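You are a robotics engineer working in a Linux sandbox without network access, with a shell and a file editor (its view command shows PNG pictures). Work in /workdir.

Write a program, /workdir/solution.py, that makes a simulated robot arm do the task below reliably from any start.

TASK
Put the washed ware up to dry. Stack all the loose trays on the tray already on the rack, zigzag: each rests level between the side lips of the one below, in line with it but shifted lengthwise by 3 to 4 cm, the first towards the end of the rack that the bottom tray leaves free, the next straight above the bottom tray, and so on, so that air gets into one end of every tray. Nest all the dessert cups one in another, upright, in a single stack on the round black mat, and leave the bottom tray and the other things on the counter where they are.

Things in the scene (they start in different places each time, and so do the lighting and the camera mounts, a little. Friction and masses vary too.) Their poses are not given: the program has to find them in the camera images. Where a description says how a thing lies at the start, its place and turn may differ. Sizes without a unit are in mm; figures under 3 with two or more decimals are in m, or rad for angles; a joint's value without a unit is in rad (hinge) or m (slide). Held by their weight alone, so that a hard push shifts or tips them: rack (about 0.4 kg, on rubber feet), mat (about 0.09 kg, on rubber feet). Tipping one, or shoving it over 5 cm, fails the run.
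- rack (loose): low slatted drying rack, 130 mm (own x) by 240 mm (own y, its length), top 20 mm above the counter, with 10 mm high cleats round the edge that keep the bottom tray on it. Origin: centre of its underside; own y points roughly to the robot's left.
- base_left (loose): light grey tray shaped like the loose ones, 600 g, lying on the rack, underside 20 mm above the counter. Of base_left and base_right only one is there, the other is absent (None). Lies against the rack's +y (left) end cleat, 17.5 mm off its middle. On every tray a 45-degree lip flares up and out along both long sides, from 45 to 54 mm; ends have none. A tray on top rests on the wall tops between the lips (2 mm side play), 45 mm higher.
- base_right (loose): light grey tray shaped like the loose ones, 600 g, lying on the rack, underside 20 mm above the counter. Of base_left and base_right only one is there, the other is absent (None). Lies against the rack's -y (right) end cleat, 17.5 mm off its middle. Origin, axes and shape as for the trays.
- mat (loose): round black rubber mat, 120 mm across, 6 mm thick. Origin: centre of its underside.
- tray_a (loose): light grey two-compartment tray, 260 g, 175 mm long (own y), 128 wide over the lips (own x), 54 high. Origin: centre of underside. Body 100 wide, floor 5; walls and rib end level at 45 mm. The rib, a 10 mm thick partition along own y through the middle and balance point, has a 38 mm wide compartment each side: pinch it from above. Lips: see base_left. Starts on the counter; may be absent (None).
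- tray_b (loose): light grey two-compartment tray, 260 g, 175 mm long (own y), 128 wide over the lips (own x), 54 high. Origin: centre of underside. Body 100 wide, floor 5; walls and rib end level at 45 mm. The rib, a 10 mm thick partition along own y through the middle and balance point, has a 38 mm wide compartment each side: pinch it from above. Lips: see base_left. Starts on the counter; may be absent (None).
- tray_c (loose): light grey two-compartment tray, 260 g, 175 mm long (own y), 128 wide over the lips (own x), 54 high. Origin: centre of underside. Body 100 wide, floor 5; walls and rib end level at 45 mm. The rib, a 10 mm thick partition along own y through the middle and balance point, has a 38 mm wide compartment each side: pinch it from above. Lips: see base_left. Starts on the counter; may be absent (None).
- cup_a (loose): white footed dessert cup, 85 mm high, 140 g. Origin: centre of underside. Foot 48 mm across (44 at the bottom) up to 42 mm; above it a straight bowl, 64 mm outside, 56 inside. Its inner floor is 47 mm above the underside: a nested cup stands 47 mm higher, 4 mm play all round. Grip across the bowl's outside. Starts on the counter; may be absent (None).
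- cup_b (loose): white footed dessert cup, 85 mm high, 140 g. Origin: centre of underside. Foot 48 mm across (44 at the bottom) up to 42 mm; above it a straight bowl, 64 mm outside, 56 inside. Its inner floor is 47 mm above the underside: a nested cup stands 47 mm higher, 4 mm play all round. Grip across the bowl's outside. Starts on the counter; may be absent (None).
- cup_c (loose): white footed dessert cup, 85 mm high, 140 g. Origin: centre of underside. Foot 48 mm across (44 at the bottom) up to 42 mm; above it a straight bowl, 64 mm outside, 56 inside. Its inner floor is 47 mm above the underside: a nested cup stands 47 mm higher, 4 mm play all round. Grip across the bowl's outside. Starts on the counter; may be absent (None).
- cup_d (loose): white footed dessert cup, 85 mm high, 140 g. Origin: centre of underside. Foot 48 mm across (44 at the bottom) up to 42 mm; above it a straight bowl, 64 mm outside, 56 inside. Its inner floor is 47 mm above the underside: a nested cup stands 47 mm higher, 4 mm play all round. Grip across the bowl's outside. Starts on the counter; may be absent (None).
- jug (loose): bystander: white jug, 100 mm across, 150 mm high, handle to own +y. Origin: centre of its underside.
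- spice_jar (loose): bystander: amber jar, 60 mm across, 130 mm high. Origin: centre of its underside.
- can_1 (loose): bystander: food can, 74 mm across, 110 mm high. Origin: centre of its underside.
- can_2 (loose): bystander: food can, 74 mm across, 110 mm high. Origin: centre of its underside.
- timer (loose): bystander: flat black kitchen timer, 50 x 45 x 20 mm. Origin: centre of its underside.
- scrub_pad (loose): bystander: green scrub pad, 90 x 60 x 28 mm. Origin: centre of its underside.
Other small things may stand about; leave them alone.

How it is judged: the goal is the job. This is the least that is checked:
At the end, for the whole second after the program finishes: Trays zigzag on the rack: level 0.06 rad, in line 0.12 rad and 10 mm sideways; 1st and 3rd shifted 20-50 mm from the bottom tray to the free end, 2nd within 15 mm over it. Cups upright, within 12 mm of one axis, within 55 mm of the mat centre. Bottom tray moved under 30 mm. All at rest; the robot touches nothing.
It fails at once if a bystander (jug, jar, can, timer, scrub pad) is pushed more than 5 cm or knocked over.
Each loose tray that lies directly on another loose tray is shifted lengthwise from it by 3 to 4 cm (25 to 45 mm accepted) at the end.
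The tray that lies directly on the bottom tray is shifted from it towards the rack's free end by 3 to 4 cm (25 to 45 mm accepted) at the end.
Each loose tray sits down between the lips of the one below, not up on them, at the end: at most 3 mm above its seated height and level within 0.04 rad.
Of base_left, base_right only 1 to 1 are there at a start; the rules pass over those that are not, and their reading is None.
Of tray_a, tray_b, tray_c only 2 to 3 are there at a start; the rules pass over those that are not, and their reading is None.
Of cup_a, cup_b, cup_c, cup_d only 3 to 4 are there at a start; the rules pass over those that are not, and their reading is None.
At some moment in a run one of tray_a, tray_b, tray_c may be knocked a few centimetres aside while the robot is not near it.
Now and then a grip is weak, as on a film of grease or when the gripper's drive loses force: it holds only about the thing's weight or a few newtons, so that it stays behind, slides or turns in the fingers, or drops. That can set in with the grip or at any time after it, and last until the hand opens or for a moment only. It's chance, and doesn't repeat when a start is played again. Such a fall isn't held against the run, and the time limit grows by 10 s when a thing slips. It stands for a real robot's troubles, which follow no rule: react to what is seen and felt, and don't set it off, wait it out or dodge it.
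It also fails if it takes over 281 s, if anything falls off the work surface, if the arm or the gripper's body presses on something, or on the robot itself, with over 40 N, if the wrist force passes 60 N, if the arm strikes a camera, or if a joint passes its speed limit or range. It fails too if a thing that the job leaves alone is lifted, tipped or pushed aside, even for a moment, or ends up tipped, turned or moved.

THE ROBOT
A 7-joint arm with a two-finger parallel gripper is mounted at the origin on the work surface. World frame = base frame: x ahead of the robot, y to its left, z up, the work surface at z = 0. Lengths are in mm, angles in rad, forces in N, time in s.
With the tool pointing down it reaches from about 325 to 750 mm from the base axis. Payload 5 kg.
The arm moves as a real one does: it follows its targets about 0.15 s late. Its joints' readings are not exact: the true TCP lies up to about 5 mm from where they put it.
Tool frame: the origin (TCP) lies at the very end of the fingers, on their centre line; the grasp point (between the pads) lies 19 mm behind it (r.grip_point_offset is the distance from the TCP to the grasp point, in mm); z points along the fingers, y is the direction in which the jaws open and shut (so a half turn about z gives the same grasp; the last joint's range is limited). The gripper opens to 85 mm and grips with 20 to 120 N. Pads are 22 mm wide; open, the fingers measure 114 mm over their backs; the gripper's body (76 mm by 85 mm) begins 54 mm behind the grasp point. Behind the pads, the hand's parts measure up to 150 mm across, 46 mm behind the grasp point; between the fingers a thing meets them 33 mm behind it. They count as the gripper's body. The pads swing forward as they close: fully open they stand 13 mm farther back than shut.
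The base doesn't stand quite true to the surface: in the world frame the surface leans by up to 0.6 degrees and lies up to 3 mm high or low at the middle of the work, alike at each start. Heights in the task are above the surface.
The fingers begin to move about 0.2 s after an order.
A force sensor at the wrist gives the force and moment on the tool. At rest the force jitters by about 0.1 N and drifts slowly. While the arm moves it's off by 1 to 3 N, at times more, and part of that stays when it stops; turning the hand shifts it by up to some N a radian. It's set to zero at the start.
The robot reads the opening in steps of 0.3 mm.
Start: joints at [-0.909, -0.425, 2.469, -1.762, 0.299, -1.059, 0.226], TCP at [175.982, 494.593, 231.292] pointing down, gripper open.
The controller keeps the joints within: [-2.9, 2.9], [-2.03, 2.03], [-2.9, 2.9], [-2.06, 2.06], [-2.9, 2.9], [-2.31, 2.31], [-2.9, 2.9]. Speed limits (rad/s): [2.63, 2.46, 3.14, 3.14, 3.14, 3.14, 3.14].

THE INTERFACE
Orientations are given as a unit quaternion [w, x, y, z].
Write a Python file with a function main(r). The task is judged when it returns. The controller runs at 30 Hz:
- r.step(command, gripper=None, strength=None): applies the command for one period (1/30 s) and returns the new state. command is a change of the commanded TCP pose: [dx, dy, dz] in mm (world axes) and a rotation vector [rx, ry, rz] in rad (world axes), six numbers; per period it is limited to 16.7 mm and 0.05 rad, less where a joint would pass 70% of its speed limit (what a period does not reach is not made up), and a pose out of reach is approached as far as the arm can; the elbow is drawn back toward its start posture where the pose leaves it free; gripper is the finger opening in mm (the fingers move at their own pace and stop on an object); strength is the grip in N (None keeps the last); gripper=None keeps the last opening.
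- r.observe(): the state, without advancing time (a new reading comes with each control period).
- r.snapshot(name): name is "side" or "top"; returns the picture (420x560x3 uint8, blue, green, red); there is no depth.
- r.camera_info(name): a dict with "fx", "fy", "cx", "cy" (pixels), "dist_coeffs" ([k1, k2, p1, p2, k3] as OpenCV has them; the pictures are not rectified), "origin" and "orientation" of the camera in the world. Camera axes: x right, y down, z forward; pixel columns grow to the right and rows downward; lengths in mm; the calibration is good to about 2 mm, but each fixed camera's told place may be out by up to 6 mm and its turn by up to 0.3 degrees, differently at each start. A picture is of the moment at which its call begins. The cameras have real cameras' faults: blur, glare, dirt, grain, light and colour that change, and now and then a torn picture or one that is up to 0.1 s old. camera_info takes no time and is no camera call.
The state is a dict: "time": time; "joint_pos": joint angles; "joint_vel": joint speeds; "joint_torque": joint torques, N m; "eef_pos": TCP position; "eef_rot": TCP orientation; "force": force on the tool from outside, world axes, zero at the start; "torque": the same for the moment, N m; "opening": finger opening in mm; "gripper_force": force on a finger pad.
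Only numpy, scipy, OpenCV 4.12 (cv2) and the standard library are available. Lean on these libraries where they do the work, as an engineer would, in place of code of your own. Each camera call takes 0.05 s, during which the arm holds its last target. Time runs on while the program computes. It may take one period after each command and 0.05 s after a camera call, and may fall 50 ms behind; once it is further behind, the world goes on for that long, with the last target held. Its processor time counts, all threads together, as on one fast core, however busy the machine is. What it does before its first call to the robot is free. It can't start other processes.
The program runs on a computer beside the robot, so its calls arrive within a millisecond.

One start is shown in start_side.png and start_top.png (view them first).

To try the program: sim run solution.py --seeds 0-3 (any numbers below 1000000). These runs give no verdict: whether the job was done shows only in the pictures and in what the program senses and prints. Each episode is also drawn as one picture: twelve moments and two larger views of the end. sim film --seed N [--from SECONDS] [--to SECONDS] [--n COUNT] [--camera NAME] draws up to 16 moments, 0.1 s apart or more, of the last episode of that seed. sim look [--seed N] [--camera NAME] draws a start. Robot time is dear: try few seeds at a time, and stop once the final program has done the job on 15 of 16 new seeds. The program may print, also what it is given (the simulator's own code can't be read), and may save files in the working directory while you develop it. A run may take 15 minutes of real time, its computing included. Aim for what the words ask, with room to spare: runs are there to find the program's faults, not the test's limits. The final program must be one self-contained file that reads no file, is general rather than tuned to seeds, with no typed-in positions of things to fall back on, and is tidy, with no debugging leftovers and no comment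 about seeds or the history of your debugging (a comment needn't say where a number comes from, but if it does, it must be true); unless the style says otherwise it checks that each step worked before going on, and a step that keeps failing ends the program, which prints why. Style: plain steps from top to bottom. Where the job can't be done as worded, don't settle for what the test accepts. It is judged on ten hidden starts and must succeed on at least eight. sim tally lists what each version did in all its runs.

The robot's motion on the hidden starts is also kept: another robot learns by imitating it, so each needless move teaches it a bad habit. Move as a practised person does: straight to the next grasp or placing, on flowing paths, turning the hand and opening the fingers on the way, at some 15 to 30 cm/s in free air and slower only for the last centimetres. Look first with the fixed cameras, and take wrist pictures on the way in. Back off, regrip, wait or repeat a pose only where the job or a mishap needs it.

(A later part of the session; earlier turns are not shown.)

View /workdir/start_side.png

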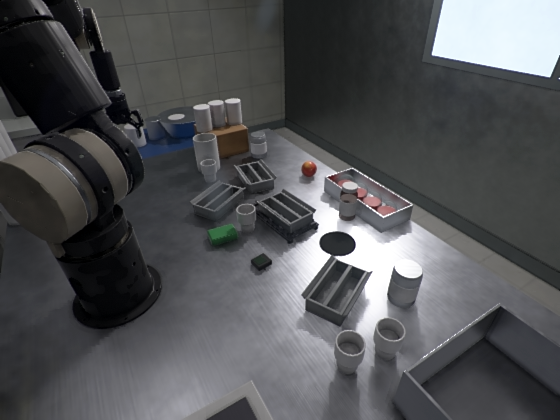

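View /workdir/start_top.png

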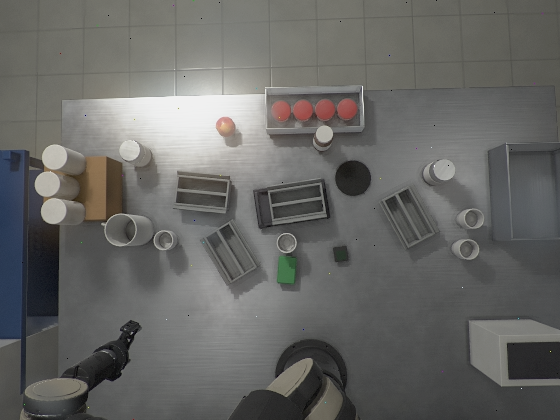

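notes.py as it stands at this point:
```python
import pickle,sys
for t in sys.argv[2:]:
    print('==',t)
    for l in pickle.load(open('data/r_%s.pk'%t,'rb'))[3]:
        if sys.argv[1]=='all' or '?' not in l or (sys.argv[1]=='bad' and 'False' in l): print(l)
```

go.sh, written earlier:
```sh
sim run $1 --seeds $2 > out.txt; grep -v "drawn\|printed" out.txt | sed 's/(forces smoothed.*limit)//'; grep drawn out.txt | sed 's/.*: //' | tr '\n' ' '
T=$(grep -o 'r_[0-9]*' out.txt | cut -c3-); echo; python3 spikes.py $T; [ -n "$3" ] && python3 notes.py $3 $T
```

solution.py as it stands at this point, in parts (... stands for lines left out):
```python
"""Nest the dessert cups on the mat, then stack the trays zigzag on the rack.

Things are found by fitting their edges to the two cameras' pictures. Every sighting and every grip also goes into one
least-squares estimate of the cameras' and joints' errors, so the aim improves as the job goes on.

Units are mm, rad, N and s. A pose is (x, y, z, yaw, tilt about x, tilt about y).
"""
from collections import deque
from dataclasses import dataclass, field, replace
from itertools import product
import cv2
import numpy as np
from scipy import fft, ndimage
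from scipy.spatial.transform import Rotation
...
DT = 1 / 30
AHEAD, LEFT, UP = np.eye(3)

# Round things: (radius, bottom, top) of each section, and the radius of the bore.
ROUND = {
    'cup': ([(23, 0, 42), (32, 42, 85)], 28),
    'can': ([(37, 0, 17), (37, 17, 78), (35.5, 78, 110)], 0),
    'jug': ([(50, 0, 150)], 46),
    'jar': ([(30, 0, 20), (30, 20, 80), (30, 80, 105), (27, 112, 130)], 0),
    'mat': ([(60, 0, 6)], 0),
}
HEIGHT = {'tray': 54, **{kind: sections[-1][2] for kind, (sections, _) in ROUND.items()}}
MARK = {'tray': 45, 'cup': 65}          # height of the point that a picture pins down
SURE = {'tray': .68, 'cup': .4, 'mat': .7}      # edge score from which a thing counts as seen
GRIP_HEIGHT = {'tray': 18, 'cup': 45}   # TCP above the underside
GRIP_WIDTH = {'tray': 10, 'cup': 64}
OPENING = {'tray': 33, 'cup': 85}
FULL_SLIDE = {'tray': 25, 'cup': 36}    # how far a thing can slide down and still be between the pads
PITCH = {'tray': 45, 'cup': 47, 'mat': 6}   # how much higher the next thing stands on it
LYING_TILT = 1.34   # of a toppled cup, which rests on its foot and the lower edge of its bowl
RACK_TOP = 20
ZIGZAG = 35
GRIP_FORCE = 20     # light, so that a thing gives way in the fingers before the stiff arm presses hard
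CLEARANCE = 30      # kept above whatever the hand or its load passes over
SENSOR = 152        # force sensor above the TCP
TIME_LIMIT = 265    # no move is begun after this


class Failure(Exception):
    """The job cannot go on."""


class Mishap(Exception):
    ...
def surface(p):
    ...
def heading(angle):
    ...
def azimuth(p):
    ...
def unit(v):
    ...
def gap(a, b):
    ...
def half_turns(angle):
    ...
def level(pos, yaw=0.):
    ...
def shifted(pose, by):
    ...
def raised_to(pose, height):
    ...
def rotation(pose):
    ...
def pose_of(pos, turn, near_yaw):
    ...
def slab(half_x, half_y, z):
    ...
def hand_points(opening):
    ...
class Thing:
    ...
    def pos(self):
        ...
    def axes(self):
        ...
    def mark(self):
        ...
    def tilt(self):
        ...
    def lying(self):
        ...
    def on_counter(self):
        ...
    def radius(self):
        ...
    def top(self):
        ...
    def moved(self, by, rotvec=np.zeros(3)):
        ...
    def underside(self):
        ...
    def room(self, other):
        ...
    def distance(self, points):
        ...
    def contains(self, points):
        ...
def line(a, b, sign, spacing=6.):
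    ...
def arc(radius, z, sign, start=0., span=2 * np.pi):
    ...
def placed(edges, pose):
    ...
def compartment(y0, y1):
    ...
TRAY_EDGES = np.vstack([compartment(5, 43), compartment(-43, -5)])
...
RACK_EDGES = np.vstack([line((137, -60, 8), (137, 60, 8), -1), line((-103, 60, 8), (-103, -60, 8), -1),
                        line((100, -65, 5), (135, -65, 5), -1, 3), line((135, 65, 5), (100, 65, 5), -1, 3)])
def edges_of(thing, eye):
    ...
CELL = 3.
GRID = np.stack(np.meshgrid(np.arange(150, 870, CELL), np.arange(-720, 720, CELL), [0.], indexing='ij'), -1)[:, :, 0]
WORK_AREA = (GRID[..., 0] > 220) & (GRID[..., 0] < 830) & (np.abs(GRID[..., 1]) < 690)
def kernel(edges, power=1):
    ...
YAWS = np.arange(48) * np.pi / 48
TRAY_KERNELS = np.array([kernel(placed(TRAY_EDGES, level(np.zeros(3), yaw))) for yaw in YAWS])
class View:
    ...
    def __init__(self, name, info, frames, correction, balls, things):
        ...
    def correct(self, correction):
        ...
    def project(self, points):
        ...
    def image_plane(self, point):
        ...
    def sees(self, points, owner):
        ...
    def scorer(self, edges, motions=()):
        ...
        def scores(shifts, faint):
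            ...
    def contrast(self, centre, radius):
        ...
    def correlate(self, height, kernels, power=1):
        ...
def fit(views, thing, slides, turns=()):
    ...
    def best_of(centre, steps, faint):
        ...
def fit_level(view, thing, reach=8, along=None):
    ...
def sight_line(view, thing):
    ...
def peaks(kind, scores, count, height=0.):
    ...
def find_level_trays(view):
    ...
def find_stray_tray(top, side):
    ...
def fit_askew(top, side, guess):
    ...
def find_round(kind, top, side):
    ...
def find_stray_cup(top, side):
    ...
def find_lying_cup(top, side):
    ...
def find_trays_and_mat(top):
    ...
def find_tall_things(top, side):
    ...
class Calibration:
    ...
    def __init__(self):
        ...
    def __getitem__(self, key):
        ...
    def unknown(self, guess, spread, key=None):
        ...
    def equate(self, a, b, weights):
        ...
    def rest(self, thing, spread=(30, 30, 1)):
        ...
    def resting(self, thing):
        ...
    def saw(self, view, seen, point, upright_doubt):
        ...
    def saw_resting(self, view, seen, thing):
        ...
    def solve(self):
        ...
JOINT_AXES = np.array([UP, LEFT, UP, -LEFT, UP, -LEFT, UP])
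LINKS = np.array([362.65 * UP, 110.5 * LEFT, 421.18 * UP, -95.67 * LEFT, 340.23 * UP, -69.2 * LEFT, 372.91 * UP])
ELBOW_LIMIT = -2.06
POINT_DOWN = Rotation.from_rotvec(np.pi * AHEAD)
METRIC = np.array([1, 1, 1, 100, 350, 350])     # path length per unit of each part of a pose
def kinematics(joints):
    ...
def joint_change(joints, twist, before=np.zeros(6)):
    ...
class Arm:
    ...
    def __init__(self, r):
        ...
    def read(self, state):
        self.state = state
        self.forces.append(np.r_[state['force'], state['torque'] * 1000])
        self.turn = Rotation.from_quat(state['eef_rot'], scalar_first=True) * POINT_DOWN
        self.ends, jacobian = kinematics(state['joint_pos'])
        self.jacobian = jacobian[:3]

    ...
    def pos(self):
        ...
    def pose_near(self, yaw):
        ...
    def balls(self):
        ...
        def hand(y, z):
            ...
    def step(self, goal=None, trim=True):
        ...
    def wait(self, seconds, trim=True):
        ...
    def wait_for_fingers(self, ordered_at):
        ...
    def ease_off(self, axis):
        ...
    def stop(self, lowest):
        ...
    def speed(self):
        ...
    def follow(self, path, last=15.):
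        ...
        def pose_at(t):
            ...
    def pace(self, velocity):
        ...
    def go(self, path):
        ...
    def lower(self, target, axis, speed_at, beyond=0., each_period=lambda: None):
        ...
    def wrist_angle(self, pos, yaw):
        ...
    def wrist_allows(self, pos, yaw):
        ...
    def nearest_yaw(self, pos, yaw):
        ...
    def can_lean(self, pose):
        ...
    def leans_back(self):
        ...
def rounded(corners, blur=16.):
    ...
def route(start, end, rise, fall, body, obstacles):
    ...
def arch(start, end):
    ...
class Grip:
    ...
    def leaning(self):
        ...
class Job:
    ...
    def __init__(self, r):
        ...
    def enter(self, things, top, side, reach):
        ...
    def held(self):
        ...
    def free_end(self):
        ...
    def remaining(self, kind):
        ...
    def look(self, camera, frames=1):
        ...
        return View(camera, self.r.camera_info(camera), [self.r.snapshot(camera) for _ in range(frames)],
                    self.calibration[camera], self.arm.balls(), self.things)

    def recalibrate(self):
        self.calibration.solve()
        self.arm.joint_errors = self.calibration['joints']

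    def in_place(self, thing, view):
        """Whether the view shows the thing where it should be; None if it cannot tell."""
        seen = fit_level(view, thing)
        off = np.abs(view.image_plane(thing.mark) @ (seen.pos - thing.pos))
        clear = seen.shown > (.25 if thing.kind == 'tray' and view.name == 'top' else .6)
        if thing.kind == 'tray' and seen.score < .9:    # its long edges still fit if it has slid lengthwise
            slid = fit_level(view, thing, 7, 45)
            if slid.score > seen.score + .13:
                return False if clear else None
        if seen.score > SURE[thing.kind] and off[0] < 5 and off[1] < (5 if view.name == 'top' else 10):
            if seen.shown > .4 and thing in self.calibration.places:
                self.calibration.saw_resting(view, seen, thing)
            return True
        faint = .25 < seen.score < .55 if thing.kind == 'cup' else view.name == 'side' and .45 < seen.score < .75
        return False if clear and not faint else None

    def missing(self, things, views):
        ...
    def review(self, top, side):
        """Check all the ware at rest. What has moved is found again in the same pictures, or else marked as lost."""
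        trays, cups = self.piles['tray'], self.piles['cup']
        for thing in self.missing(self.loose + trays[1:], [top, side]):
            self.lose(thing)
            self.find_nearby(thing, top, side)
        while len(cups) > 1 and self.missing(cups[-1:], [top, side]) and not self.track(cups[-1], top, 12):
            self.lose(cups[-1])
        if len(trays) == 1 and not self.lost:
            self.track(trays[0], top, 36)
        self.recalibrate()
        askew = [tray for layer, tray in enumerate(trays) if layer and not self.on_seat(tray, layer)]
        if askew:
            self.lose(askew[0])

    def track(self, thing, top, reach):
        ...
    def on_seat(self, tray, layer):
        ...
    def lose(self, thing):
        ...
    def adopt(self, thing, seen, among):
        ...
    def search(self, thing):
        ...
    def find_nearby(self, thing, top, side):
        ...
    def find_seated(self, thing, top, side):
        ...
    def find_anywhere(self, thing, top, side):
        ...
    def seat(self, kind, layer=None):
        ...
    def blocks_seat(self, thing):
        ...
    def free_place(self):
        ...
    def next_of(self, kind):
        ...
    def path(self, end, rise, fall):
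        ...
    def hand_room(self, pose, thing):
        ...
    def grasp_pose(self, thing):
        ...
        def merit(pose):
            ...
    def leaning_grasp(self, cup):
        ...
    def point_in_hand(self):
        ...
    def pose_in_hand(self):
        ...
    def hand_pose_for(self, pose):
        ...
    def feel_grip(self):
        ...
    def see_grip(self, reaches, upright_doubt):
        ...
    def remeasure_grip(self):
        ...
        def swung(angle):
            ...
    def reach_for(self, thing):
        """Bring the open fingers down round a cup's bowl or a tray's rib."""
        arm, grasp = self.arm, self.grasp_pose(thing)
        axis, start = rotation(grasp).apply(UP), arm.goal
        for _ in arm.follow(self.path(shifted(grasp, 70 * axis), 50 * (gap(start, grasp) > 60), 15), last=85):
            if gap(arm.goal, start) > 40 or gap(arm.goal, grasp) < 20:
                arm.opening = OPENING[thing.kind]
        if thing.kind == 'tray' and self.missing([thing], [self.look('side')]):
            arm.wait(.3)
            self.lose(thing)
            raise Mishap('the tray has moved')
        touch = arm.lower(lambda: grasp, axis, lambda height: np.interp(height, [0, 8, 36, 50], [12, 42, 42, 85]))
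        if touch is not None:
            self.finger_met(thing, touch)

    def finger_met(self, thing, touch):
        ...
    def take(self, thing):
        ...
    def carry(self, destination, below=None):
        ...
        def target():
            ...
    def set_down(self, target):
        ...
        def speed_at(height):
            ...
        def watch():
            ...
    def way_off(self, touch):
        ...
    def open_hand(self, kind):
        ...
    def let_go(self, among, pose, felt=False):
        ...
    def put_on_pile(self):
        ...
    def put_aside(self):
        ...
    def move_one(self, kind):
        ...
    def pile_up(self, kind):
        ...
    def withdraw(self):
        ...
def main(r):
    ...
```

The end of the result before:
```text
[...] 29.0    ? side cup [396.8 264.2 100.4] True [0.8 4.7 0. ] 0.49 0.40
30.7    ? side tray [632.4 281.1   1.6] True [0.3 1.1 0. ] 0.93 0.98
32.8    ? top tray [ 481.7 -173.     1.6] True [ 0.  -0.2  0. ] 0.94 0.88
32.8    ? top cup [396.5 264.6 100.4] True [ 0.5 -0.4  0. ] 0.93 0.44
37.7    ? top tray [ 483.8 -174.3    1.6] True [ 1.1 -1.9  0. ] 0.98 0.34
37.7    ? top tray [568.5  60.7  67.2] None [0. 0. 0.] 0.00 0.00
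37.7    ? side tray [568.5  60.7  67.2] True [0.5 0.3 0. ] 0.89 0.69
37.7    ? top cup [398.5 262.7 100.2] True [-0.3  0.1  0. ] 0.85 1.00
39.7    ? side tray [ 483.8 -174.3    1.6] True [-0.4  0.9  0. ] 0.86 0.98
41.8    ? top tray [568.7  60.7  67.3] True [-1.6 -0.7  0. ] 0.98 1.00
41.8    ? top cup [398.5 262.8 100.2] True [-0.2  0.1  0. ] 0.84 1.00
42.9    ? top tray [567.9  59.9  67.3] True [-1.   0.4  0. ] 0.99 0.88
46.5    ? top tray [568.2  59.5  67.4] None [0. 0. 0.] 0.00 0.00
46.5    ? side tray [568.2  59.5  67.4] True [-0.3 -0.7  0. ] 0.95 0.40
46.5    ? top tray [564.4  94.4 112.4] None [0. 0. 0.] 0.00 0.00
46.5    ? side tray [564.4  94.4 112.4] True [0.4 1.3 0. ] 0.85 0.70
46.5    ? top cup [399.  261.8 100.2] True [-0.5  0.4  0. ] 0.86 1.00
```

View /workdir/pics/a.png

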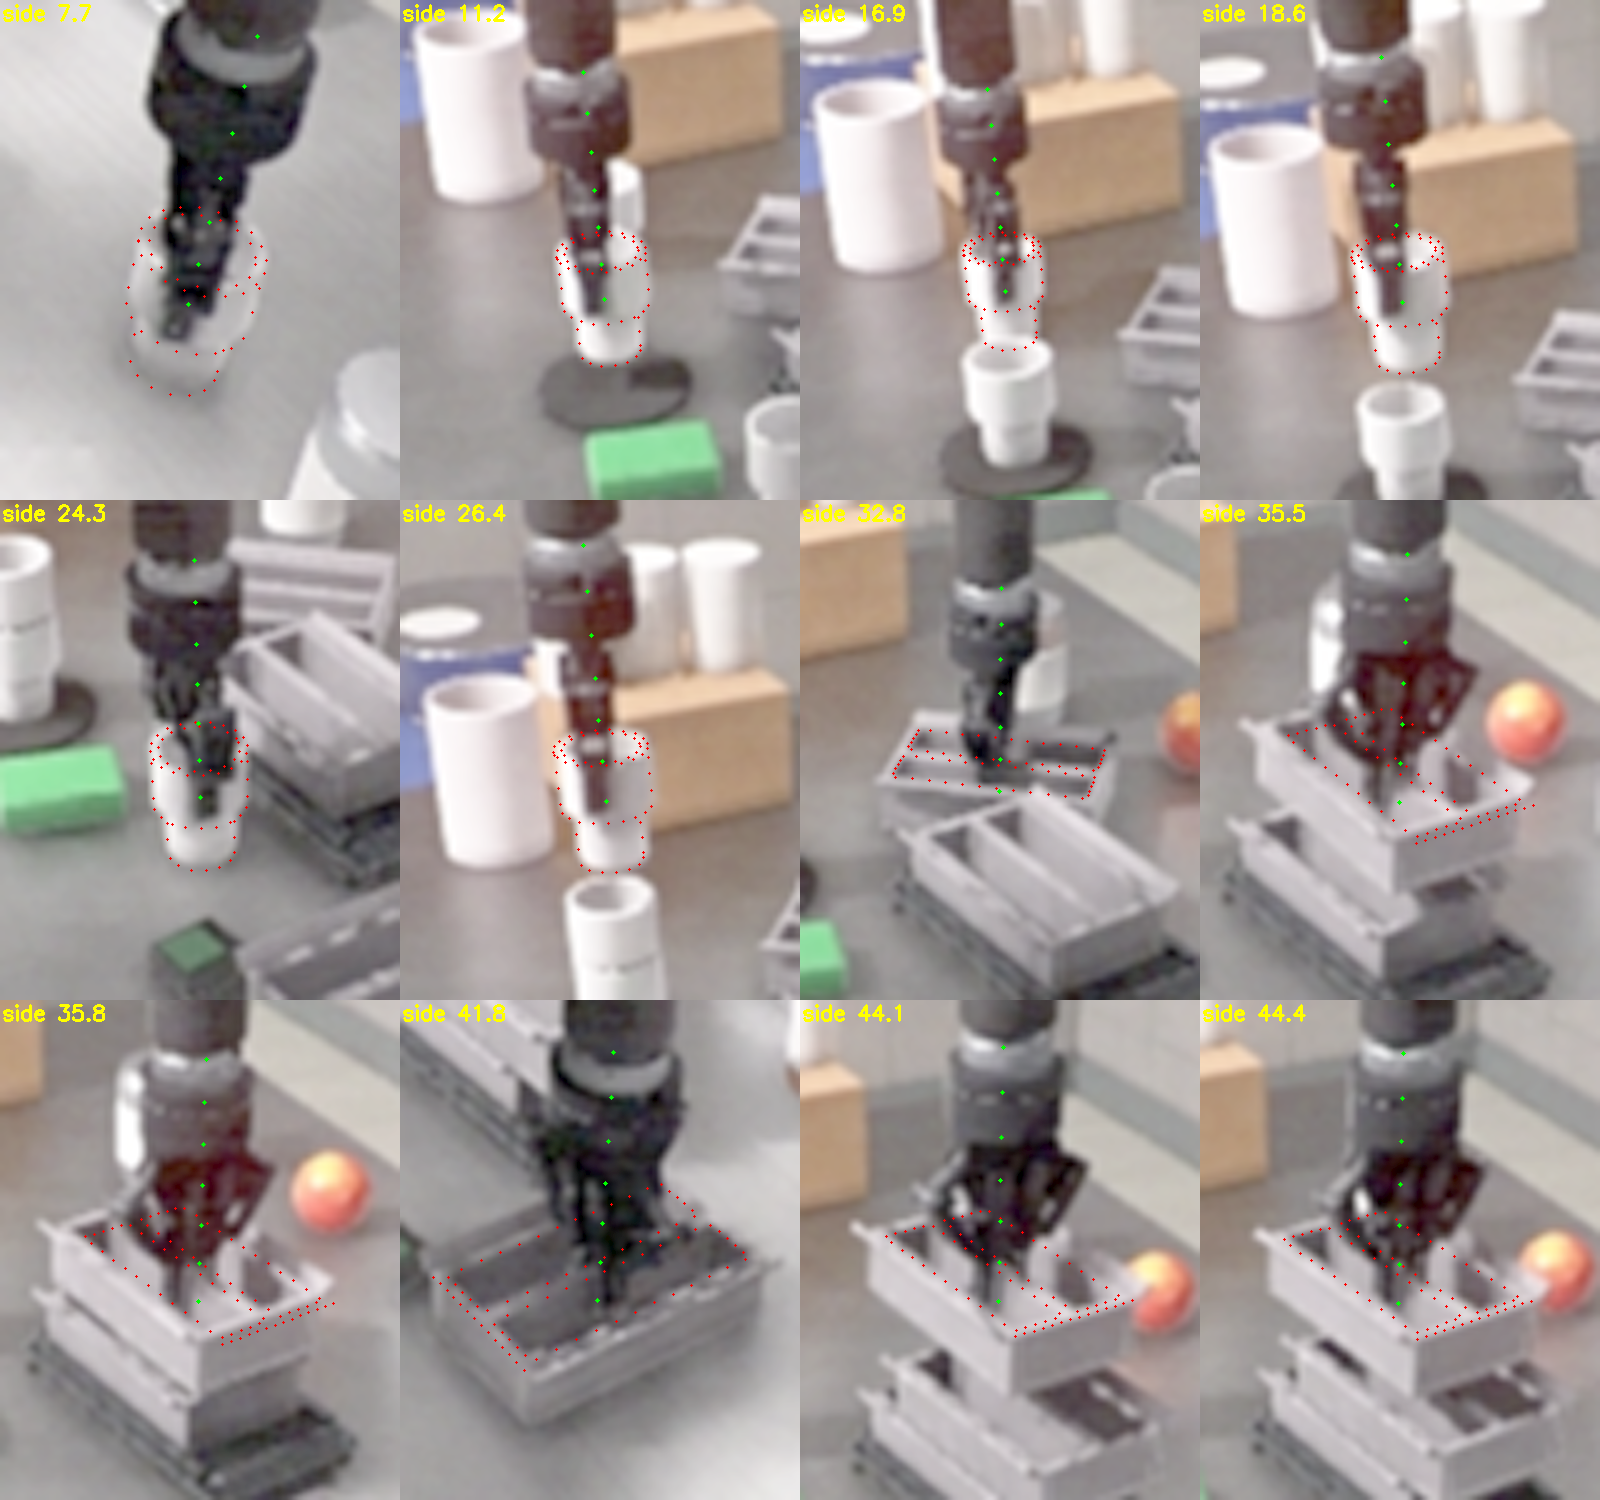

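```bash
cd /workdir && cat rec.py; ls -la data/r_* | head -40; ls data/r_* | wc -l
```

```text
import numpy as np, pickle, time, os, cv2
class Rec:
    def __init__(s,r): s.r=r; s.log=[]; s.pics=[]; s.info={n:r.camera_info(n) for n in('top','side')}; s.notes=[]
    def step(s,c,gripper=None,strength=None):
        st=s.r.step(c,gripper=gripper,strength=strength); s.log.append((np.array(c),gripper,st)); return st
    def observe(s): return s.r.observe()
    def camera_info(s,n): return s.r.camera_info(n)
    def snapshot(s,n):
        st=s.r.observe(); im=s.r.snapshot(n); s.pics.append((n,st,im)); return im
    def save(s):
        f='data/r_%d'%round(s.info['top']['origin'][2]*100)
        pickle.dump((s.log,len(s.pics),s.info,s.notes),open(f+'.pk','wb')); print('saved',f)
        for k in range(0,len(s.pics),40): pickle.dump(s.pics[k:k+40],open(f+'.p%d'%k,'wb'))
def load(tag):
    f='data/r_%s'%tag;log,n,info,notes=pickle.load(open(f+'.pk','rb'))
    return log,sum([pickle.load(open(f+'.p%d'%k,'rb')) for k in range(0,n,40)],[]) if isinstance(n,int) else n,info,notes
-rw-r--r-- 1 agent agent  1411511 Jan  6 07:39 data/r_134660.pk
-rw-r--r-- 1 agent agent  1394200 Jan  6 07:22 data/r_134970.pk
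-rw-r--r-- 1 agent agent 28247719 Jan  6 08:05 data/r_135153.p0
-rw-r--r-- 1 agent agent 15536326 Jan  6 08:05 data/r_135153.p40
-rw-r--r-- 1 agent agent  1225958 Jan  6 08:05 data/r_135153.pk
-rw-r--r-- 1 agent agent  1307350 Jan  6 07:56 data/r_135284.pk
-rw-r--r-- 1 agent agent  1379785 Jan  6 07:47 data/r_135408.pk
-rw-r--r-- 1 agent agent  1194146 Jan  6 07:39 data/r_135686.pk
-rw-r--r-- 1 agent agent  1246229 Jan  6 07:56 data/r_136088.pk
-rw-r--r-- 1 agent agent 28247719 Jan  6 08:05 data/r_136419.p0
-rw-r--r-- 1 agent agent  6355921 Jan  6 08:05 data/r_136419.p40
-rw-r--r-- 1 agent agent   891521 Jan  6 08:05 data/r_136419.pk
-rw-r--r-- 1 agent agent  4272821 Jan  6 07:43 data/r_136542.pk
-rw-r--r-- 1 agent agent  1227796 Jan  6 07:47 data/r_136926.pk
-rw-r--r-- 1 agent agent  1176341 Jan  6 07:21 data/r_137231.pk
-rw-r--r-- 1 agent agent  1542394 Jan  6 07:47 data/r_137755.pk
-rw-r--r-- 1 agent agent  1337809 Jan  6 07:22 data/r_137993.pk
-rw-r--r-- 1 agent agent  1418408 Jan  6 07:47 data/r_138270.pk
-rw-r--r-- 1 agent agent  1152441 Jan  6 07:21 data/r_138273.pk
-rw-r--r-- 1 agent agent  1743331 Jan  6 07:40 data/r_138276.pk
-rw-r--r-- 1 agent agent  1091087 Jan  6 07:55 data/r_138736.pk
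-rw-r--r-- 1 agent agent   983010 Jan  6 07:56 data/r_139006.pk
22
```

```bash
cd /workdir && cat > t9.py <<'E'
from rec import load
import solution as S,numpy as np,cv2
from scipy.spatial.transform import Rotation as R
out=[]
for tag in('136419','135153'):
    log,pics,info,_=load(tag);last=-9
    for n,st,im in pics:
        if n!='side' or st['time']<3 or np.abs(st['joint_vel']).max()>.03 or st['time']-last<1:continue
        last=st['time']
        v=S.View(n,info[n],[im],np.zeros(6),np.zeros((0,4)),[])
        p=st['eef_pos'];sw=v.image_plane(p+200*S.UP)[0]
        X,Z=np.meshgrid(np.arange(-70,70.),np.arange(360,60,-1.))
        px=v.project(p+X[...,None]*sw+Z[...,None]*S.UP).astype(np.float32)
        o=cv2.remap(im,px,None,cv2.INTER_CUBIC);o=(255*(o/255.)**.6).astype(np.uint8)
        for z in range(100,360,50):o[360-z,:6]=(0,0,255)
        o[::6,70]=(0,255,0);out.append(o)
out=out[:24];out+=[out[0]*0]*(-len(out)%12)
cv2.imwrite('pics/a.png',np.vstack([np.hstack(out[i:i+12]) for i in range(0,len(out),12)]))
E
python3 t9.py
```

View /workdir/pics/a.png

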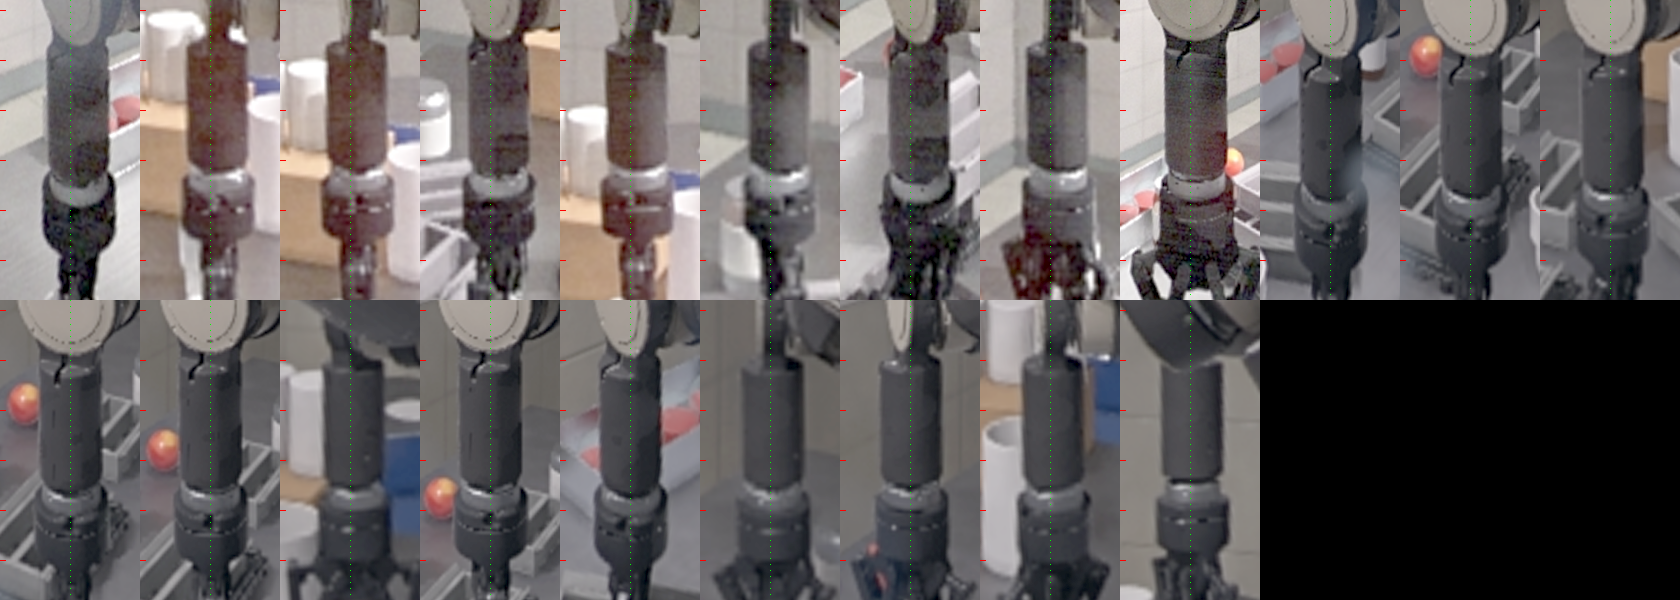

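```bash
cd /workdir && cat > t9.py <<'E'
from rec import load
import solution as S,numpy as np,cv2
np.set_printoptions(suppress=True,linewidth=200,precision=2)
for tag in('136419','135153'):
    log,pics,info,_=load(tag);last=-9
    for n,st,im in pics:
        if n!='side' or st['time']<3 or st['time']-last<.2:continue
        last=st['time']
        v=S.View(n,info[n],[im],np.zeros(6),np.zeros((0,4)),[])
        p=st['eef_pos'];sw=v.image_plane(p+250*S.UP)[0];o=[]
        up=(S.Rotation.from_quat(st['eef_rot'],scalar_first=True)*S.POINT_DOWN).apply(S.UP)
        for r in(29,30,31,32):
            e=np.vstack([S.line(p+r*s*sw+200*up,p+r*s*sw+295*up,s) for s in(1,-1)])
            sh=np.arange(-22,22,.25)[:,None];sc=v.scorer(e,[sw])
            k=sc(sh,.1).argmax();o.append('%5.1f %.2f %.2f |'%(sh[k,0],sc(sh[k:k+1],.1)[0],sc(sh[k:k+1],.015)[0]))
        print('%.1f'%last,p.round(),'v%.2f'%np.abs(st['joint_vel']).max(),*o)
E
python3 t9.py
```

```text
7.7 [ 593. -395.   48.] v0.00   7.8 0.94 0.99 |   7.5 0.96 0.99 |   7.8 0.96 0.99 |   7.8 0.93 0.98 |
11.2 [395. 266.  82.] v0.28   6.5 0.96 0.99 |   6.0 0.96 0.99 |   6.0 0.96 0.98 |   6.0 0.94 0.97 |
13.4 [396. 265.  51.] v0.00   6.8 0.96 0.99 |   6.2 0.97 0.99 |   6.2 0.96 0.98 |   6.5 0.94 0.97 |
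16.9 [464. 454.  47.] v0.04   7.2 0.98 0.99 |   7.0 0.98 0.99 |   7.0 0.97 0.99 |   7.2 0.97 0.99 |
18.6 [405. 265. 172.] v0.74   6.0 0.97 0.99 |   5.8 0.97 0.99 |   5.5 0.97 0.99 |   5.2 0.95 0.99 |
20.7 [396. 264. 100.] v0.00   7.0 0.96 0.99 |   6.2 0.96 0.99 |   6.0 0.95 0.98 |   5.8 0.93 0.97 |
24.3 [445.  43.  46.] v0.00   8.0 0.93 0.99 |   8.0 0.93 0.99 |   7.8 0.91 0.99 |   7.5 0.86 0.96 |
26.4 [399. 261. 215.] v0.28   6.0 0.94 0.99 |   5.5 0.94 0.99 |   5.0 0.94 0.99 |   4.5 0.92 0.99 |
29.0 [396. 265. 147.] v0.01   7.0 0.93 0.99 |   6.5 0.93 0.99 |   5.8 0.93 0.99 |   5.5 0.91 0.98 |
30.7 [618. 279. 111.] v0.42   6.8 0.94 0.99 |   7.5 0.94 1.00 |   7.8 0.93 1.00 |   6.8 0.93 1.00 |
32.8 [634. 280.  21.] v0.02   8.5 0.90 0.99 |   7.8 0.90 0.99 |   7.0 0.89 0.98 |   6.8 0.86 0.97 |
35.5 [570.  61. 129.] v0.38   7.2 0.95 0.99 |   7.2 0.95 0.99 |   6.5 0.94 0.99 |   5.8 0.91 0.98 |
35.8 [567.  62. 106.] v0.20   6.8 0.94 0.99 |   5.8 0.94 0.99 |   5.2 0.92 0.99 |   5.5 0.87 0.98 |
37.7 [574.  47.  87.] v0.04   7.5 0.94 0.99 |   6.8 0.94 0.99 |   6.0 0.93 0.99 |   5.8 0.90 0.99 |
39.7 [ 493. -169.  113.] v0.48   7.5 0.94 0.99 |   7.5 0.95 0.99 |   7.5 0.95 0.99 |   7.2 0.92 0.99 |
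41.8 [ 487. -181.   22.] v0.00   8.2 0.96 0.99 |   8.5 0.96 0.99 |   8.5 0.96 0.99 |   8.8 0.93 0.99 |
44.1 [568.  87. 173.] v0.19   7.5 0.94 0.99 |   7.2 0.95 0.99 |   6.2 0.95 1.00 |   5.8 0.93 1.00 |
44.4 [570.  89. 155.] v0.10   7.5 0.95 0.99 |   7.5 0.95 1.00 |   6.8 0.95 1.00 |   6.0 0.94 1.00 |
46.5 [570.  90. 134.] v0.00   7.2 0.95 0.99 |   7.8 0.95 0.99 |   7.0 0.95 0.99 |   6.5 0.93 0.99 |
51.3 [ 370. -427.  263.] v0.02   5.2 0.86 0.96 |   5.2 0.96 0.99 |   5.2 0.98 0.99 |   5.2 0.96 0.99 |
7.7 [ 456. -397.   48.] v0.02   0.0 0.83 0.91 |  -0.2 0.91 0.98 |   0.0 0.93 0.99 |   0.2 0.90 0.97 |
9.5 [ 420. -237.   90.] v0.41   0.8 0.84 0.95 |   1.0 0.89 0.97 |   1.8 0.88 0.97 |   2.0 0.81 0.94 |
11.5 [ 418. -235.   54.] v0.00   1.0 0.87 0.98 |   1.0 0.90 0.98 |   1.8 0.87 0.96 |   2.0 0.78 0.90 |
15.3 [428. -21.  46.] v0.00   1.8 0.88 0.98 |   2.5 0.90 0.99 |   3.0 0.90 0.99 |   3.2 0.86 0.98 |
17.1 [ 418. -232.  170.] v0.34  -0.2 0.80 0.96 |   0.0 0.89 0.99 |   0.2 0.90 0.99 |   0.5 0.87 0.99 |
19.7 [ 416. -234.  101.] v0.00   0.2 0.85 0.96 |   0.5 0.89 0.98 |   1.0 0.84 0.96 |   0.8 0.71 0.83 |
23.5 [ 573. -426.   49.] v0.06  -0.8 0.87 0.92 |  -1.0 0.94 0.99 |  -0.5 0.95 0.99 |  -0.2 0.93 0.99 |
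25.5 [ 416. -244.  218.] v1.16   0.0 0.86 0.99 |   0.2 0.91 1.00 |   0.8 0.91 1.00 |   1.0 0.88 0.99 |
28.5 [ 416. -233.  147.] v0.00   0.5 0.83 0.94 |   0.5 0.90 0.98 |   0.5 0.91 0.99 |   0.8 0.87 0.99 |
33.6 [405. 410.  45.] v0.01   2.8 0.95 1.00 |   2.5 0.96 0.99 |   2.2 0.95 0.99 |   2.0 0.94 0.98 |
37.0 [ 419. -230.  265.] v0.17  -0.5 0.86 0.99 |  -0.5 0.92 1.00 |   0.2 0.93 1.00 |   0.2 0.89 1.00 |
39.6 [ 413. -232.  195.] v0.00   0.2 0.82 0.97 |   0.0 0.91 0.99 |   0.2 0.92 1.00 |   0.8 0.89 0.99 |
41.5 [ 619. -302.  111.] v0.37  -0.8 0.92 0.99 |  -0.5 0.94 0.99 |  -0.2 0.95 1.00 |   0.0 0.93 1.00 |
43.5 [ 629. -309.   20.] v0.01  -0.5 0.92 0.98 |   0.0 0.94 0.98 |   0.5 0.94 0.98 |   0.8 0.91 0.97 |
46.1 [590.   0. 128.] v0.20  -0.8 0.91 1.00 |  -0.2 0.92 1.00 |   0.2 0.92 1.00 |   0.8 0.90 1.00 |
46.4 [587.   5. 104.] v0.18   0.0 0.90 0.98 |   0.2 0.92 0.99 |   1.0 0.93 0.99 |   1.5 0.91 1.00 |
48.3 [587.   7.  87.] v0.04   0.2 0.90 0.98 |   0.5 0.92 0.98 |   0.8 0.92 0.99 |   1.5 0.91 0.99 |
50.0 [638. 259. 106.] v0.37   0.8 0.91 0.99 |   1.2 0.92 0.99 |   1.5 0.92 0.99 |   2.0 0.91 0.99 |
52.0 [646. 273.  20.] v0.02   1.5 0.89 0.97 |   1.8 0.90 0.98 |   2.5 0.91 0.98 |   3.2 0.90 0.98 |
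54.2 [587. -27. 171.] v0.15   0.0 0.92 1.00 |   0.2 0.94 1.00 |   0.8 0.94 1.00 |   1.2 0.92 1.00 |
54.6 [585. -26. 150.] v0.10  -0.2 0.92 0.99 |   0.2 0.93 0.99 |   0.8 0.93 0.99 |   1.0 0.92 0.99 |
56.7 [585. -28. 131.] v0.01  -0.2 0.91 0.99 |   0.0 0.93 0.99 |   0.8 0.93 0.99 |   1.2 0.91 0.99 |
59.0 [408. 249. 112.] v0.55   1.0 0.97 0.99 |   1.0 0.98 0.99 |   1.2 0.97 0.99 |   1.8 0.97 0.99 |
61.1 [401. 258.  19.] v0.00   2.2 0.95 1.00 |   2.2 0.96 1.00 |   1.8 0.96 1.00 |   1.8 0.95 0.99 |
63.3 [585.   9. 215.] v0.24  -0.2 0.92 1.00 |   0.0 0.94 1.00 |   0.5 0.94 1.00 |   1.0 0.92 1.00 |
63.7 [587.   9. 198.] v0.14  -0.2 0.91 1.00 |   0.0 0.93 1.00 |   0.5 0.94 1.00 |   1.0 0.92 1.00 |
65.4 [586.   7. 179.] v0.05  -0.2 0.91 0.99 |   0.2 0.93 1.00 |   0.8 0.93 1.00 |   1.0 0.92 1.00 |
70.0 [371. 419. 260.] v0.02   0.8 0.96 1.00 |   1.0 0.97 1.00 |   1.5 0.97 1.00 |   1.8 0.97 1.00 |
```

```bash
cd /workdir && python3 - <<'E'
s=open('solution.py').read()
def rep(a,b):
    global s
    assert s.count(a)==1,a
    s=s.replace(a,b)
rep("""    'mat': ([(60, 0, 6)], 0),
""","""    'mat': ([(60, 0, 6)], 0),
    'wrist': ([(30, 0, 95)], 0),
""")
rep("MARK = {'tray': 45, 'cup': 65}          # height","MARK = {'tray': 45, 'cup': 65, 'wrist': 48}     # height")
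rep("""SENSOR = 152        # force sensor above the TCP
""","""SENSOR = 152        # force sensor above the TCP
WRIST = 200         # lower end of the wrist's dark cylinder above the TCP
""")
rep("""        self.jacobian = jacobian[:3]
""","""        self.jacobian, self.joint_axes = jacobian[:3], jacobian[3:].T
""")
rep('''    def in_place(self, thing, view):
''','''    def see_wrist(self, side):
        """Tie the cameras to the arm by the wrist's outline. A grip does that only in the direction of the jaws."""
        arm = self.arm
        lever = arm.turn.apply(WRIST * UP)
        wrist = Thing('wrist', shifted(arm.pose_near(0.), lever))
        sideways, length = side.image_plane(wrist.mark)[0], HEIGHT['wrist'] * wrist.axes[:, 2]
        feet = {sign: wrist.pos + sign * wrist.radius * sideways for sign in (1, -1)}
        shifts = np.arange(-22, 22, .25)[:, None]
        outline = np.vstack([line(foot, foot + length, sign) for sign, foot in feet.items()])
        scores = side.scorer(outline, [sideways])(shifts, .1)
        if scores.max() > .7:
            point = arm.state['eef_pos'] + lever, {'joints': arm.jacobian + np.cross(arm.joint_axes, lever).T}
            self.calibration.saw(side, wrist.moved(shifts[scores.argmax()] * sideways), point, np.inf)
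        self.recalibrate()

    def in_place(self, thing, view):
''')
rep("""            self.track(trays[0], top, 36)
        self.recalibrate()
""","""            self.track(trays[0], top, 36)
        self.see_wrist(side)
""")
rep("""        axis, start = rotation(grasp).apply(UP), arm.goal
""","""        axis, start, stood = rotation(grasp).apply(UP), arm.goal, thing.pos
""")
rep("""        touch = arm.lower(lambda: grasp, axis, lambda height: np.interp(height, [0, 8, 36, 50], [12, 42, 42, 85]))
""","""        if len(self.piles['cup']) == 1:     # the first grasp has no earlier sighting of the arm to go by
            self.see_wrist(self.look('side'))
        touch = arm.lower(lambda: shifted(grasp, thing.pos - stood), axis,
                          lambda height: np.interp(height, [0, 8, 36, 50], [12, 42, 42, 85]))
""")
rep("""        self.see_wrist(side)
""","""        self.see_wrist(side)
        self.recalibrate()
""")
rep("""point, np.inf)
        self.recalibrate()
""","""point, np.inf)
""")
rep("""            self.see_wrist(self.look('side'))
""","""            self.see_wrist(self.look('side'))
            self.recalibrate()
""")
rep("Every sighting and every grip also goes into one\nleast-squares","Every sighting and every grip also goes into one\nleast-squares")
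open('solution.py','w').write(s)
d=open('dev.py').read()
d=d.replace("def audit","""sw=S.Calibration.saw
def saw(c,v,seen,p,u):
    if seen.kind=='wrist':P('wrist',float(v.image_plane(seen.mark)[0]@(seen.pos-p[0]-p[1]['joints']@c['joints'])))
    sw(c,v,seen,p,u)
S.Calibration.saw=saw
def audit""")
open('dev.py','w').write(d)
E
awk 'length>120' solution.py; rm -f data/r_*.p[0-9]*; bash go.sh dev.py 103-104; for t in $(grep -o 'r_[0-9]*' out.txt | cut -c3-); do python3 notes.py all $t | grep "see_grip\|took\|lower \[\|wrist"; done
```

```text
seed 103: ran (53.25 s, 1.15 s of it while the program computed)
  peaks : {'wrist_N': 25.03, 'joint_speed': 0.67}
    Done: 3 cups nested, 2 trays stacked.
    AUDIT (0 0.0 0.000 s0.00 v0.00) (34 -1.0 0.017 s0.98 v0.24) (-1 0.7 0.000 s0.98 v1.00) cups [-1.7 -2.   6.7] [-2.7 -1.1 54.1] [ -2.7  -1.7 101.1] [-0.1  0.6  0. ] 0.86
    saved data/r_136419
seed 104: ran (64.49 s, 1.11 s of it while the program computed)
  peaks : {'wrist_N': 19.93, 'joint_speed': 0.67}
    Done: 3 cups nested, 3 trays stacked.
    AUDIT (0 0.0 0.000 s0.00 v0.00) (34 -0.9 0.000 s0.00 v0.00) (-3 -5.4 -0.024 s0.98 v0.24) (31 -2.1 -0.004 s0.98 v1.00) cups [-4.7 -6.8  6.5] [-4.2 -6.9 54.4] [ -4.8  -8.2 101.3] [-0.6 -0.8  0. ] 0.87
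    saved data/r_135098
2 run
/workdir/pics/film_112_103.png /workdir/pics/film_112_104.png 
136419: 7.8:19N/0.81(v3) 13.1:29N/0.79(v3) 17.0:14N/0.62(v3) 20.4:24N/0.24(v5) 24.4:22N/0.61(v2) 33.1:8N/0.32(v1) 37.5:3N/0.23(v3) 41.9:11N/0.34(v2) 46.4:20N/0.45(v4) 
135098: 8.0:20N/0.68(v2) 13.2:15N/0.54(v3) 17.2:14N/0.53(v3) 20.7:7N/0.99(v7) 25.3:28N/0.66(v2) 34.9:11N/0.36(v1) 39.4:4N/0.23(v3) 43.8:8N/0.48(v4) 48.2:18N/0.56(v3) 53.5:11N/0.22(v1) 58.0:3N/0.34(v3) 
135098 19.7 z138 op 64.68 64.68 [22.5 22.5 22.5 22.5 23.3 23.3 23.3 23.3 23.3 23.3 23.3 23.3 23.3 23.3 23.3 23.3] [-1.4 -1.  -0.9 -1.5  0.  -0.1 -1.  -1.  -1.  -1.3 -1.2 -1.1]
5.8 wrist 5.75
7.8 wrist 1.02
7.8 took shift -1.04 grip [  0.9   0.  -44.7] 62.33 corr [ 0.5  2.2 -0.6]
11.3 see_grip [  1.    0.  -44.6] 0.00 corr [-1.5  0.2 -0.6] fit [-0.6  1.6] s0.61 v0.60
13.1 lower [-4.3 -0.6 26.7] [-0.   0.   0.3]
13.5 wrist 0.35
17.0 wrist 0.57
17.0 took shift -0.54 grip [  0.6  -0.  -45.2] 62.33 corr [-2.2  0.8 -0.7]
18.7 see_grip [  0.8  -0.  -45.1] 0.00 corr [-1.7  0.7 -0.8] fit [-0.3  4.7] s0.65 v0.62
20.4 lower [-0.8  0.1 17.6] [-0.4  0.1  2.2]
20.8 wrist -0.60
24.4 wrist 1.00
24.4 took shift 0.97 grip [  1.4  -0.  -44.7] 62.92 corr [-2.3  0.7 -1. ]
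26.4 see_grip [  2.2   0.  -44.3] 0.00 corr [-2.2 -0.7 -1.7] fit [-1.2  2.7] s0.55 v0.62
28.8 lower [-0.4 -0.4  4.5] [0.  0.  0.5]
29.2 wrist 0.08
33.0 wrist -1.50
33.0 took shift -0.38 grip [ -0.7   0.  -18.2] 9.70 corr [-2.6  0.6 -1.4]
35.7 see_grip [  2.1   0.3 -16.5] 0.00 corr [-3.9  1.9 -2.3] fit [5.3 1.5] s0.76 v0.69
36.1 see_grip [  2.7   0.3 -16.2] 0.00 corr [-4.7  2.2 -2.5] fit [ 1.7 -0.5] s0.77 v0.67
37.4 lower [-0.8  0.4  4.9] [0.1 0.1 1.5]
37.8 wrist -0.81
41.9 wrist 0.44
41.9 took shift -0.02 grip [ -1.    0.2 -17.4] 9.70 corr [-4.2  4.2 -2.9]
44.2 see_grip [  0.1   0.4 -17.5] 0.00 corr [-5.2  2.  -3. ] fit [ 2. -0.] s0.81 v0.70
44.6 see_grip [  0.3   0.4 -17.4] 0.00 corr [-5.4  2.  -3. ] fit [0.4 2.8] s0.83 v0.69
46.5 lower [-2.6 -0.1 13.1] [ 0.1  0.1 -0.8]
46.9 wrist 0.37
6.0 wrist 5.75
8.0 wrist 1.30
8.0 took shift -1.14 grip [  0.    0.  -44.8] 64.68 corr [ 0.5  2.  -0.8]
11.5 see_grip [  0.    0.  -44.8] 0.00 corr [-1.6  0.7 -0.7] fit [ 0.  -1.2] s0.67 v0.60
13.2 lower [-2.3 -0.7 12.6] [-0.1  0.1  0.2]
13.7 wrist 0.37
17.3 wrist -0.69
17.3 took shift 0.83 grip [  1.4  -0.1 -44.8] 64.68 corr [-2.4 -0.7 -1. ]
19.2 see_grip [  1.8  -0.  -44.7] 0.00 corr [-2.3  0.2 -1.4] fit [-0.7 -1.5] s0.62 v0.60
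20.9 lower [1.  2.7 5.5] [0.3 0.1 2.9]
21.3 wrist -0.43
25.3 wrist 1.38
25.3 took shift 0.89 grip [ -0.1  -0.  -44.8] 62.03 corr [-3.8  0.2 -1.6]
27.1 see_grip [ -0.4  -0.  -45. ] 0.00 corr [-2.5 -0.4 -2. ] fit [ 0.6 -0.5] s0.59 v0.60
29.6 lower [-0.5 -0.1  3.3] [ 0.  -0.   0.1]
30.0 wrist -0.39
35.0 wrist 0.31
35.0 took shift -0.77 grip [  1.1   0.2 -17.9] 9.70 corr [-4.4 -2.1 -1.8]
37.5 see_grip [  1.1   0.2 -17.9] 0.00 corr [-3.8  1.1 -2.4] fit [-0.  -0.6] s0.92 v0.66
37.9 see_grip [  1.2   0.2 -17.9] 0.00 corr [-3.8  1.2 -2.4] fit [ 0.3 -0.6] s0.94 v0.65
39.3 lower [-0.7  0.6  4.6] [0.2 0.  1.1]
39.7 wrist 0.03
43.9 wrist 0.24
43.9 took shift 0.08 grip [ -1.   -0.  -18.6] 9.70 corr [-3.   3.  -2.4]
46.2 see_grip [ -0.7   0.  -18.5] 0.00 corr [-3.3  1.  -2.3] fit [0.6 0.3] s0.79 v0.68
46.5 see_grip [ -0.6   0.1 -18.5] 0.00 corr [-3.5  1.  -2.4] fit [0.3 0.2] s0.78 v0.67
48.4 lower [-3.3  0.7 15.3] [ 0.2  0.2 -0.4]
48.8 wrist -0.38
53.5 took shift 0.13 grip [ -0.2  -0.  -18.1] 9.70 corr [-3.3  3.7 -2.2]
56.2 see_grip [ -0.6  -0.1 -18.1] 0.00 corr [-3.1  1.2 -2.6] fit [-0.9 -0.5] s0.73 v0.68
56.5 see_grip [ -0.8  -0.2 -18. ] 0.00 corr [-3.1  1.3 -2.6] fit [-0.7  2. ] s0.73 v0.68
58.0 lower [-1.1  0.4  4.3] [ 0.1 -0.1  1.2]
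58.4 wrist 0.07
```

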